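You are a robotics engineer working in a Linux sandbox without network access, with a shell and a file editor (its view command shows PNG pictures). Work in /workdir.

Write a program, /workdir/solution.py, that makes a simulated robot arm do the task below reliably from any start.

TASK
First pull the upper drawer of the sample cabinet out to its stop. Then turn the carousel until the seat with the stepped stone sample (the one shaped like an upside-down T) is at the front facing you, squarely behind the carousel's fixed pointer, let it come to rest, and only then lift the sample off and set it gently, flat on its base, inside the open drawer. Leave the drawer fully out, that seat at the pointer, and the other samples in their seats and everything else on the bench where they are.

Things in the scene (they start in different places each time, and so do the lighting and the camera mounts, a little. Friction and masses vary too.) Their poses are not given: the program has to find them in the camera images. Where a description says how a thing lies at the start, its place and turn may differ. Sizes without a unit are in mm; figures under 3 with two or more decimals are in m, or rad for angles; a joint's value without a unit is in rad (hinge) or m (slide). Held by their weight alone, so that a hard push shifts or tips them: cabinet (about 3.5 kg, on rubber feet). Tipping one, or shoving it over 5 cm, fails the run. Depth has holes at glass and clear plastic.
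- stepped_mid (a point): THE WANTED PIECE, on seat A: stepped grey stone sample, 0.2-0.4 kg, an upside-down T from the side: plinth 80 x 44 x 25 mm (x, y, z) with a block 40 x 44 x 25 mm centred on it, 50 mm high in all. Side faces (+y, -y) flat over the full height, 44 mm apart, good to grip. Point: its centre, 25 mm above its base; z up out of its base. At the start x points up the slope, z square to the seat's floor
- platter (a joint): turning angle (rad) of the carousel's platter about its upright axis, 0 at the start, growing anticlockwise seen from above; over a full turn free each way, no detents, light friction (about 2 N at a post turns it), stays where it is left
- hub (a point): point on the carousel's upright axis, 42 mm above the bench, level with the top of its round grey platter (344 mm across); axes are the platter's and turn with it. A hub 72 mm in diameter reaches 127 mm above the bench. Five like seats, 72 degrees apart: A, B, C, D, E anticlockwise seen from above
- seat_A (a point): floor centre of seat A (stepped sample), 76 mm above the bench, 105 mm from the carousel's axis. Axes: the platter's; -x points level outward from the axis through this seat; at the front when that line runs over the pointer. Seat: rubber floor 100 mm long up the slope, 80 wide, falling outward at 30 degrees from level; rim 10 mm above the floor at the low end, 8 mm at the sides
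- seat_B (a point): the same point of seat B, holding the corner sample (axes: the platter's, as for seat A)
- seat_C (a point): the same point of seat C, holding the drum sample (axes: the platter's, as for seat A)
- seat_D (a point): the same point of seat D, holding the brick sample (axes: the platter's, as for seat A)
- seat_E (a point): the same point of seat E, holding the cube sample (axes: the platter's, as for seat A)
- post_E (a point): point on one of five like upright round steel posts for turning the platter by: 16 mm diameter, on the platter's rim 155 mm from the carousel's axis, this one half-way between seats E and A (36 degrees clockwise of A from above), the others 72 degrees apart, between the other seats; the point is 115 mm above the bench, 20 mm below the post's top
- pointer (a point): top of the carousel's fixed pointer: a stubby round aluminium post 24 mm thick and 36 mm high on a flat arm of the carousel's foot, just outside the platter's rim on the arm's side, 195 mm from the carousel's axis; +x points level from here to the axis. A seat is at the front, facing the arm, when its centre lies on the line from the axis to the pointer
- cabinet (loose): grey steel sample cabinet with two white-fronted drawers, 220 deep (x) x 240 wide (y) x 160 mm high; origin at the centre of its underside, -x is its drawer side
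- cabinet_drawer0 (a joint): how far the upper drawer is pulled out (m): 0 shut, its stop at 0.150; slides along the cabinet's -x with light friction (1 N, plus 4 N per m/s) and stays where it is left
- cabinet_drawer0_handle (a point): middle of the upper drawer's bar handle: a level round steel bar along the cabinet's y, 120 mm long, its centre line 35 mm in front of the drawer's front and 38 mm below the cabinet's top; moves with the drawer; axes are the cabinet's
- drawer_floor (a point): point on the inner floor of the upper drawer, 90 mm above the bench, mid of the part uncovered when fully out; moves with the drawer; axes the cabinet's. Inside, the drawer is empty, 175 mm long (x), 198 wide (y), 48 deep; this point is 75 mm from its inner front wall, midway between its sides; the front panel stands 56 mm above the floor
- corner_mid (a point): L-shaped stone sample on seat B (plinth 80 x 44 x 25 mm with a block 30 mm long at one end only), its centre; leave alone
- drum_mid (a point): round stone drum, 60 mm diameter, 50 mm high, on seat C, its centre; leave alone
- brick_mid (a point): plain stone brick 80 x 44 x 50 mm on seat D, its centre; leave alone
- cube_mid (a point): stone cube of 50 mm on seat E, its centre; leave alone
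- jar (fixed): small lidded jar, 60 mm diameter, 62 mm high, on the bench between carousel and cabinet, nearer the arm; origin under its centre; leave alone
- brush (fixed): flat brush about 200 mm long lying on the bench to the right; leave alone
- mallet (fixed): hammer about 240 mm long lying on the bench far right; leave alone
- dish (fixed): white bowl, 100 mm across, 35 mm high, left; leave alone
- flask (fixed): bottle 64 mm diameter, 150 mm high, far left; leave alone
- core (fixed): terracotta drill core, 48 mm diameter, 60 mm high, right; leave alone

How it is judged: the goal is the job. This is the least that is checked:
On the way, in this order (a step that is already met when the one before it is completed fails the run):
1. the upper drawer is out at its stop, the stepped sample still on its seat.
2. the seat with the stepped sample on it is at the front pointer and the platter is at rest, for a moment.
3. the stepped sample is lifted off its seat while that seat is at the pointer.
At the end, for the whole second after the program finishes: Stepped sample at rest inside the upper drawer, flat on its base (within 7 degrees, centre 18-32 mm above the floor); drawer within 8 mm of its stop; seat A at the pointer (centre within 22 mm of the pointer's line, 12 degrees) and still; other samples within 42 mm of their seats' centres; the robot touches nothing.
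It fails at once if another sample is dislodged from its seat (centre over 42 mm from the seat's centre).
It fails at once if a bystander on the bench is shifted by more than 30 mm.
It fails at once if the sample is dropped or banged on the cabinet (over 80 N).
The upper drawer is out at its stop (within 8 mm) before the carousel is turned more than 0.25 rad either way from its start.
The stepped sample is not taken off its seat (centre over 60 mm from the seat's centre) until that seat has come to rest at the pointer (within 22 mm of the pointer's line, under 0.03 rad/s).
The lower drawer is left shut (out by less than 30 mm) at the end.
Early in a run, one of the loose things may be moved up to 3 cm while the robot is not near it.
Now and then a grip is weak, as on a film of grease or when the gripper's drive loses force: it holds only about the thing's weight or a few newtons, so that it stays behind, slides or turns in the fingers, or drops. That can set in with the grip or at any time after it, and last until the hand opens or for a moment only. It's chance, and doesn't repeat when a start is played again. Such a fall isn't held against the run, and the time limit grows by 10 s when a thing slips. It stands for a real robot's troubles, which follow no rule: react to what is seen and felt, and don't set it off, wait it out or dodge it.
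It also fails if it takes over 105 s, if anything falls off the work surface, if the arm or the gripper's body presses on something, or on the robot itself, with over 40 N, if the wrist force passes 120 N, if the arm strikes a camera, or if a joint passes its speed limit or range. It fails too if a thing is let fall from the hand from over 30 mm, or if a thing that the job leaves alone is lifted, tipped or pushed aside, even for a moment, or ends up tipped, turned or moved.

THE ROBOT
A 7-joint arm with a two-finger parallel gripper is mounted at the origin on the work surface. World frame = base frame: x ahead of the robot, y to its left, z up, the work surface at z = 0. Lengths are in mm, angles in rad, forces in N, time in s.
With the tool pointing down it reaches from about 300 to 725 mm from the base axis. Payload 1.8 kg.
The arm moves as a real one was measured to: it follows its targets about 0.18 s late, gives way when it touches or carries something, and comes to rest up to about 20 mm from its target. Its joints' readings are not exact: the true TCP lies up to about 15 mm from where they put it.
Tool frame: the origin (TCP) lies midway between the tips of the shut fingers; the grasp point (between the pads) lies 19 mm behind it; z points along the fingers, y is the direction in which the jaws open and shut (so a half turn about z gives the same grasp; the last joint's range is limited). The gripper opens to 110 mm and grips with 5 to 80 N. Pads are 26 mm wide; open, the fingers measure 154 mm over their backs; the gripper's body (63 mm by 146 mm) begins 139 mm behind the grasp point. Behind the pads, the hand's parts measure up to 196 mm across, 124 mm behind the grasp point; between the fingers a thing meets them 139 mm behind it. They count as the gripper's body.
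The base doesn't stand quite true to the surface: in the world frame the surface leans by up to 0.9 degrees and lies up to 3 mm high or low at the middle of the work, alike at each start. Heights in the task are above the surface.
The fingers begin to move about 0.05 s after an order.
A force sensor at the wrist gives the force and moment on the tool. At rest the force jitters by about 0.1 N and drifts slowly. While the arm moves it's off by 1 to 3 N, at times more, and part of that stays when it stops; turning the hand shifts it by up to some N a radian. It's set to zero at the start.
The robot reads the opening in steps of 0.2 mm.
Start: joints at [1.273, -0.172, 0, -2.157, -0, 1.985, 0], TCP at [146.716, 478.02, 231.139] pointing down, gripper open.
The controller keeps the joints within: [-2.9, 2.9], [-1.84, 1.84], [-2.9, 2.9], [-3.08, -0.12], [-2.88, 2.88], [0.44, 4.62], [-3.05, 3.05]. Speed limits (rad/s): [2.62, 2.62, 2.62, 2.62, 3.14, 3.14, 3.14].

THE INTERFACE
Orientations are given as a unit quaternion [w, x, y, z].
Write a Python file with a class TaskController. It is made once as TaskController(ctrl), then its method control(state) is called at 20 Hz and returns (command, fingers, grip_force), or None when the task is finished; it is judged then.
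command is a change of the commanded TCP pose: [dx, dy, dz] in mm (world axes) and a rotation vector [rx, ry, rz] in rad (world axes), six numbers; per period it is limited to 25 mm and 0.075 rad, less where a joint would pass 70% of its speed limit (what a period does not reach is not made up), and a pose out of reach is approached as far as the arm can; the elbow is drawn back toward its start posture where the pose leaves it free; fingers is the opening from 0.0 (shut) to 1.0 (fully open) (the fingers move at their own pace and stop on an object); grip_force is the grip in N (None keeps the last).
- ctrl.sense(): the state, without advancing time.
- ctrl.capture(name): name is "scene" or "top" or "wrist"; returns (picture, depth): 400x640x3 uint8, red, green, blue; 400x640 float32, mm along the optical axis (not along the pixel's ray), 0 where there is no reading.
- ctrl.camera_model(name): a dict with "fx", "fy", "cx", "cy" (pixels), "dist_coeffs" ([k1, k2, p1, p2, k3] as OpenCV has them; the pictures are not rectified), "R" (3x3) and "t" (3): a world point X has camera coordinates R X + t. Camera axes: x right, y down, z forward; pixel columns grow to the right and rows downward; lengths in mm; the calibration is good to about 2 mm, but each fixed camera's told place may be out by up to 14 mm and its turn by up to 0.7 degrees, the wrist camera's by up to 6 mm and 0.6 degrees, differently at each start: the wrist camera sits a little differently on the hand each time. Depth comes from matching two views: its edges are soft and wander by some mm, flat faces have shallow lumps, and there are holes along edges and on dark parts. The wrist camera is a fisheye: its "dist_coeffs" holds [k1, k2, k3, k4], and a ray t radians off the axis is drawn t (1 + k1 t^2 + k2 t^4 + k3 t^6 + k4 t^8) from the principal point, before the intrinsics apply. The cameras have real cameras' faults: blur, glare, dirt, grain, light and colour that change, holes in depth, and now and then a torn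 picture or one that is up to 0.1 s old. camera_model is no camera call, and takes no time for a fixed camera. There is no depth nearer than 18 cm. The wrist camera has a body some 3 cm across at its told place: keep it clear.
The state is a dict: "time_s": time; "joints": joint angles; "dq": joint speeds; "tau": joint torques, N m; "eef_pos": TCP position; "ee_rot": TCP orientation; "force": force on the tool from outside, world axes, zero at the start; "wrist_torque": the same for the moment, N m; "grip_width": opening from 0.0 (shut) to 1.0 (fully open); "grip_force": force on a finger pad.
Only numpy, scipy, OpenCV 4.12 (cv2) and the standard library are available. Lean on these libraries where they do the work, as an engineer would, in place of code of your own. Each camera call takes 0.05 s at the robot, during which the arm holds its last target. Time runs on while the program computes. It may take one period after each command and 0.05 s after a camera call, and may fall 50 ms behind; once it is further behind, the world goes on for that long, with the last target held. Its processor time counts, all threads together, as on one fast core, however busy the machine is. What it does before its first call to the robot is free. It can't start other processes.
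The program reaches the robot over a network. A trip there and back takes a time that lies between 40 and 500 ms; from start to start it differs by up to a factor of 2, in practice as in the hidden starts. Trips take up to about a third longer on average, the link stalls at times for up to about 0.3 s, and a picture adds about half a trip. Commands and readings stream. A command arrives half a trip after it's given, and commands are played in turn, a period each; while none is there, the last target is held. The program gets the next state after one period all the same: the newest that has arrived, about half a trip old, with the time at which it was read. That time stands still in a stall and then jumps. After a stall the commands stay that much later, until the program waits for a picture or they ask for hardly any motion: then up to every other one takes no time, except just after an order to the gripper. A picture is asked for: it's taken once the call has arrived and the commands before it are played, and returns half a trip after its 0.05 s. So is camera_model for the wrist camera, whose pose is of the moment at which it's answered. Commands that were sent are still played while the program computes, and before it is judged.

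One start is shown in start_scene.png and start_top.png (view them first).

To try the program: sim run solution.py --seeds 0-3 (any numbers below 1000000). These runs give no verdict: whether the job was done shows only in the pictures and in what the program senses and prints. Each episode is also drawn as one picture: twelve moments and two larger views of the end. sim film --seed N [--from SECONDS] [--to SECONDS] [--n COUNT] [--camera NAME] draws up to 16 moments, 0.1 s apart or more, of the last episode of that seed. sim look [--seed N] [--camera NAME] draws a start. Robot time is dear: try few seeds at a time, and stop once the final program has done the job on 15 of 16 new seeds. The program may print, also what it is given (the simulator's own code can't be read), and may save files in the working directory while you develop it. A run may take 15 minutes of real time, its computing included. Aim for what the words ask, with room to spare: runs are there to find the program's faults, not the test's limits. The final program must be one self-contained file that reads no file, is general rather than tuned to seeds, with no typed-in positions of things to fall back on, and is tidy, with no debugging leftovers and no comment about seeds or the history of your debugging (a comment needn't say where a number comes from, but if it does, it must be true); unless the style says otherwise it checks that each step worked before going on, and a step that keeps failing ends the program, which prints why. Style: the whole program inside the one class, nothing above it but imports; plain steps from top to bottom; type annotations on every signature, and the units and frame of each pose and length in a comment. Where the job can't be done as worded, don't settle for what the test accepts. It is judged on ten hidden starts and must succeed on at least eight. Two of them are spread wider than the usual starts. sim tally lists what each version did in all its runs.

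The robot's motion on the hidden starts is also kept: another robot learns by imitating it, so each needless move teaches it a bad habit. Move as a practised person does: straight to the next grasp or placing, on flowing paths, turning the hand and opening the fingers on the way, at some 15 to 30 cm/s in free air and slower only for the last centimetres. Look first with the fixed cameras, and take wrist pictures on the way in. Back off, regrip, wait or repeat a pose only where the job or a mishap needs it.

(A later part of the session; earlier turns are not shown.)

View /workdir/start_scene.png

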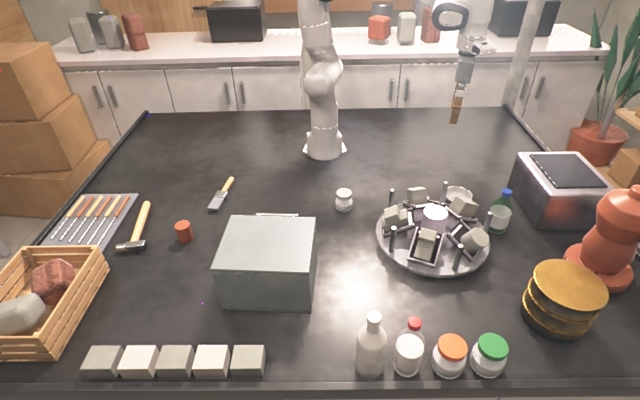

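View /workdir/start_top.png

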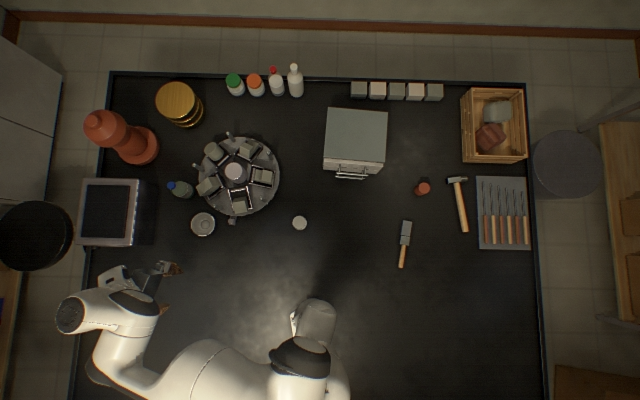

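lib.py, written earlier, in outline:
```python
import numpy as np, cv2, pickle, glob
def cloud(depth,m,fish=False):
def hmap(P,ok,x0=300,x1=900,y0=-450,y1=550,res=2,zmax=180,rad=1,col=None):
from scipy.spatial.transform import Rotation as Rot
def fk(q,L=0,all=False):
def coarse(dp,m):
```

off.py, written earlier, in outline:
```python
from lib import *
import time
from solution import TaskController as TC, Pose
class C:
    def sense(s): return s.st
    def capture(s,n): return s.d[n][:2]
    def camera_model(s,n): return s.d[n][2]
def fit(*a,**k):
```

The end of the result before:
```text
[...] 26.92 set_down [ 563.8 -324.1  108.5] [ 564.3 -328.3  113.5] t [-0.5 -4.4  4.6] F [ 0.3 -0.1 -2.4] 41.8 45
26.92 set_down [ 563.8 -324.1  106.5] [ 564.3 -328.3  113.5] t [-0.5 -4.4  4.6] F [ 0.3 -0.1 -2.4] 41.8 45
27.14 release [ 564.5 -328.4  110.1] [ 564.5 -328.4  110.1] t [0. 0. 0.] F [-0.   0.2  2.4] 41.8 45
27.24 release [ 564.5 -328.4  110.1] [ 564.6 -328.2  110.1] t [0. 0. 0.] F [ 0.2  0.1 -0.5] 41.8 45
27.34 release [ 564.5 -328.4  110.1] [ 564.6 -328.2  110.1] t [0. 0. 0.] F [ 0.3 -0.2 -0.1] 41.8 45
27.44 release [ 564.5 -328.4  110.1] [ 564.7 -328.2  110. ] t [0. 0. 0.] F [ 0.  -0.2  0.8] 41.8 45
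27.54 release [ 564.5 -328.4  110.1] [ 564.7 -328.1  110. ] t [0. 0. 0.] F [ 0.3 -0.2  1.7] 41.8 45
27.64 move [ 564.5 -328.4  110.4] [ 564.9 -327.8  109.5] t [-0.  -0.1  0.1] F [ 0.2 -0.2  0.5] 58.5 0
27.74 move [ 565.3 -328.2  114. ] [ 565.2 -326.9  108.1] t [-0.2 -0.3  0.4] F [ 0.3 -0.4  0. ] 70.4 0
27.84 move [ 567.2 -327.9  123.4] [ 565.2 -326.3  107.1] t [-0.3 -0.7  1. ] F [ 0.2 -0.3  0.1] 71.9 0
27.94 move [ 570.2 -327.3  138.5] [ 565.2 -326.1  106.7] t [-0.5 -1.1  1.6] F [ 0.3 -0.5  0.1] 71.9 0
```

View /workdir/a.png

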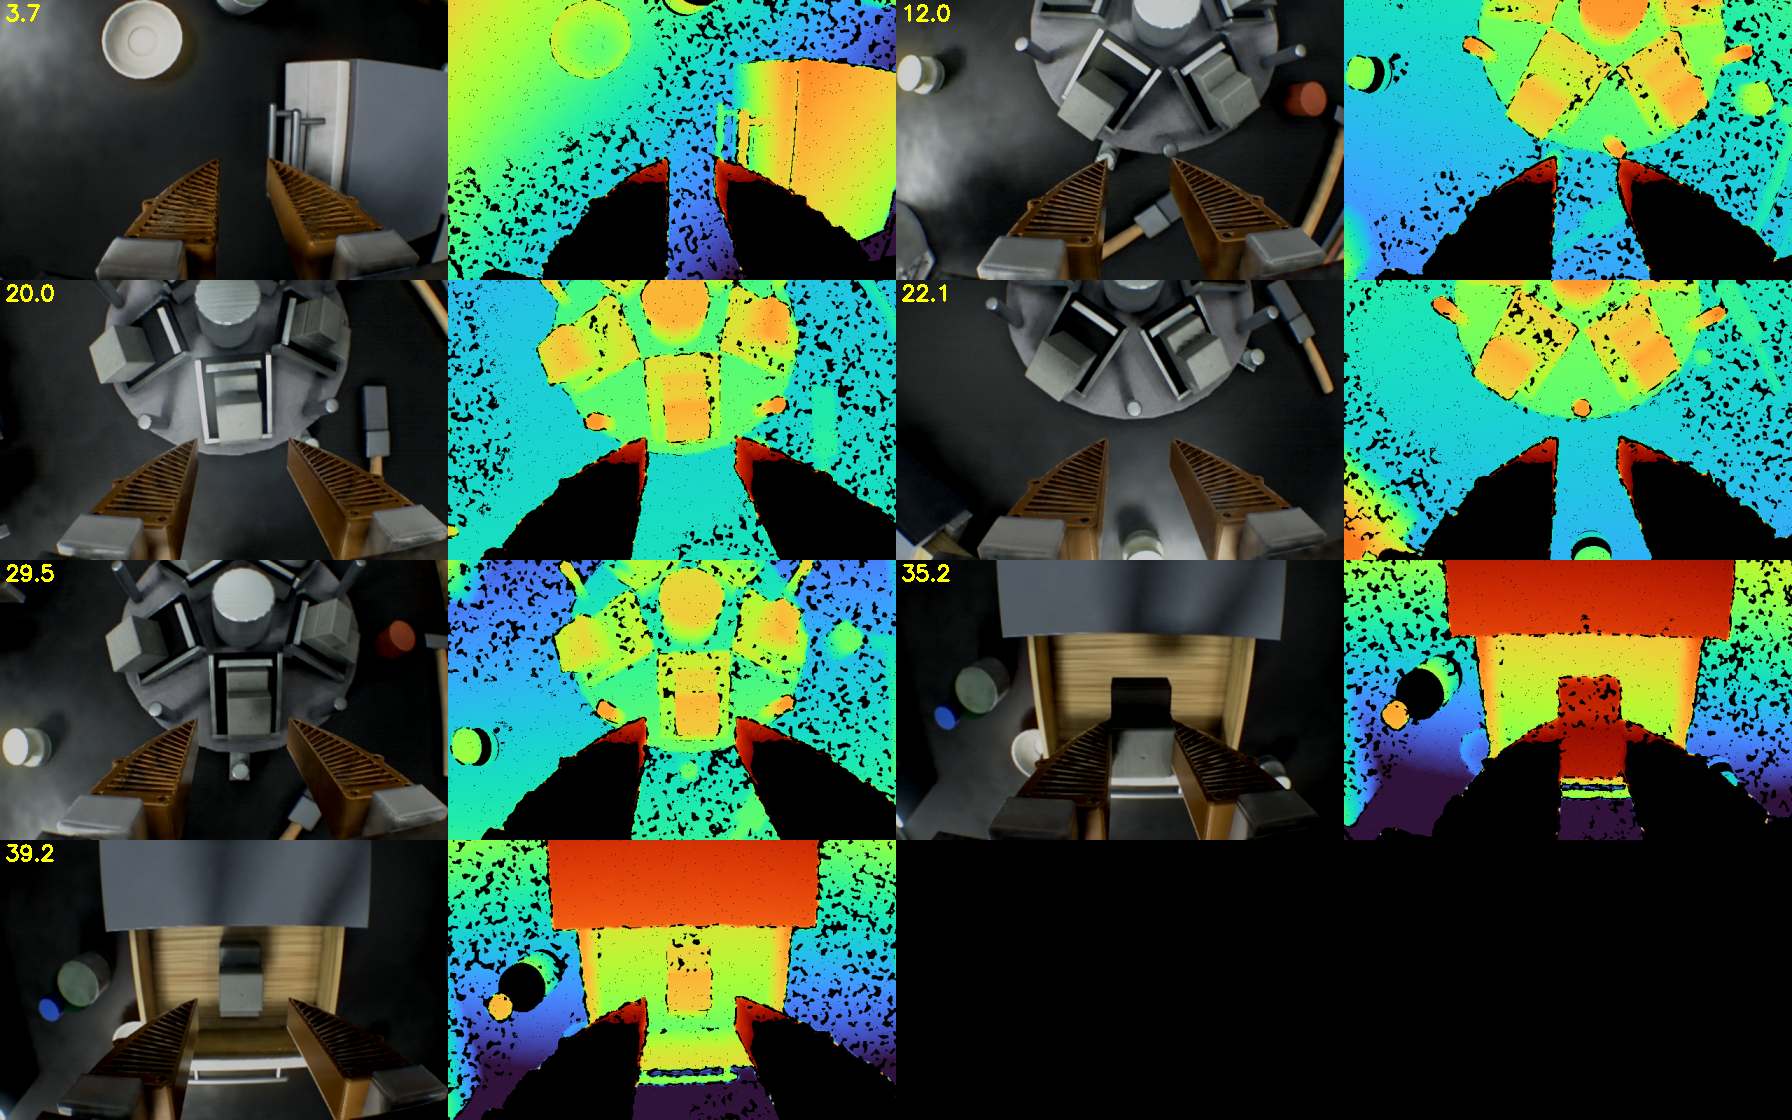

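```bash
cd /workdir; cat > v.py <<'E'
from lib import *
from scipy.optimize import least_squares
np.set_printoptions(precision=2,suppress=True,linewidth=200)
def jac(q):
    Ts=fk(q,241.3,True);p=Ts[-1][:3,3]
    return np.array([np.r_[np.cross(T[:3,2],p-T[:3,3]),T[:3,2]] for T in Ts]).T
runs=[]
for f in glob.glob('data/q*'):
    log=pickle.load(open(f,'rb'))[0];runs.append([(l[0],l[1],True) for l in log])
for f in glob.glob('data/r*'):
    log=pickle.load(open(f,'rb'))[0];runs.append([(l[1],l[2]+l[3],l[0].split('/')[-1] in('move','reach','look') or l[0].endswith('reach/settle')) for l in log])
A=[];b=[]
for r in runs:
    S=np.array([x[1] for x in r]);s=np.zeros(7)
    for i in range(14,len(r)):
        st=r[i][0];s=np.clip(s+(st['joints']-r[i-1][0]['joints'])/0.002,-1,1)
        if not r[i][2]: continue
        d=np.linspace(S[i-11:i-5],S[i-10:i-4],30).reshape(-1,3)-st['eef_pos'];e=d[np.argmin(np.linalg.norm(d,axis=1))]
        v=S[i-5]-S[i-11];Pj=np.eye(3)-(np.outer(v,v)/(v@v) if v@v>9 else 0)
        J=jac(st['joints'])[:3]
        A.append(Pj@np.c_[J*s/1000,J*st['dq']/1000,np.eye(3)]);b.append(Pj@e)
A=np.vstack(A);b=np.hstack(b)
for k in (list(range(7)),list(range(17))):
    x=np.linalg.lstsq(A[:,k],b,rcond=1e-6)[0];print(x,b.std(),(A[:,k]@x-b).std())
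E
python3 v.py
cat > v2.py <<'E'
from off import *
T.fit=of
t=[]
for f in sorted(glob.glob('data/p*')):
    c.d=pickle.load(open(f,'rb'));T.state=c.st=c.d['st'];T.survey()
    p=T.cloud-T.carousel.translation;p[:,2]=T.cloud[:,2]-T.bench;r=np.hypot(*p[:,:2].T);a=np.degrees(np.arctan2(-p[:,1],-p[:,0]))
    print(f,np.array([np.median(p[(abs(r-198)<9)&(abs(a-k)<2.5),2]) for k in range(-60,61,3)]).round().astype(int))
    t.append(cv2.resize(hmap(p,r<400,-280,-60,-200,200,2,60,2),None,fx=2.5,fy=2.5))
cv2.imwrite('a.png',np.vstack([np.hstack(t[:3]),np.hstack(t[3:])]))
E
python3 v2.py
```

View /workdir/a.png

```text
[-1.96  2.27 -4.1   3.56  7.07 10.46  0.  ] 3.697327432806679 2.991159063067549
[  0.63   1.73  -1.71   3.32   6.81   9.59   0.   -27.49   6.   -17.12   6.19 -41.5   -3.23  -0.     1.12  -1.37   2.2 ] 3.697327432806679 2.546197510885558
6.946787118911743
data/p0_871.pkl [-2 -3 -2 -3  0 -2 -1  0 -1 -3 -2 -2 -5 -4 -3 -1  0  2  4  5 22 27 12  1  1 -1 -3  0  1  0 -1 -1 -1 -3  1  1  0 -1 -2 -1  2]
data/p1_868.pkl [ 7  0  0  1  2  3  4  0 -2 -4 -2 -2 -2 -6 -3  1 21 30 24  2  0 -2 -3 -2 -1  1  0 -2 -2 -1 -2 -2 -1  1  0  0  1  1  1 -1 -2]
data/p2_872.pkl [ 0 -1  1  2  2  4  4  2  3  1 -2 -3 -4 -3 -2  1  8 27 24  5 -3 -1  0  1  1  1  0 -3 -3 -1  2  4  5  5  6  6  4  2  1 -2 -1]
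data/p3_869.pkl [ 6  6  5  2 -3 -1  0 -2 -4 -4 -3 -3 -2  1  2  3  4  1  0  1  2 15 25 24 10  2  1  0  0  0 -2 -3  1  2 -2 -2 -3 -4 -2  0 -1]
data/p4_1627.pkl [ 3  1  1  2  3  1  1  0  0 -3 -4 -3 -3  2  4  3  9 21 28 10  0 -3  0  2 -1 -1 -1 -3 -2  2  5  4  6  2 -1 -4 -3 -2 -2  0  1]
data/p5_1705.pkl [ 0  3  2  1  0 -1 -1 -1  2  2  1  2  4  4  3  1  0  3 24 31 19  9  6  6  5  5  5  1 -1  1  0  0  0  0  2  2  1  2  2  1  2]
```

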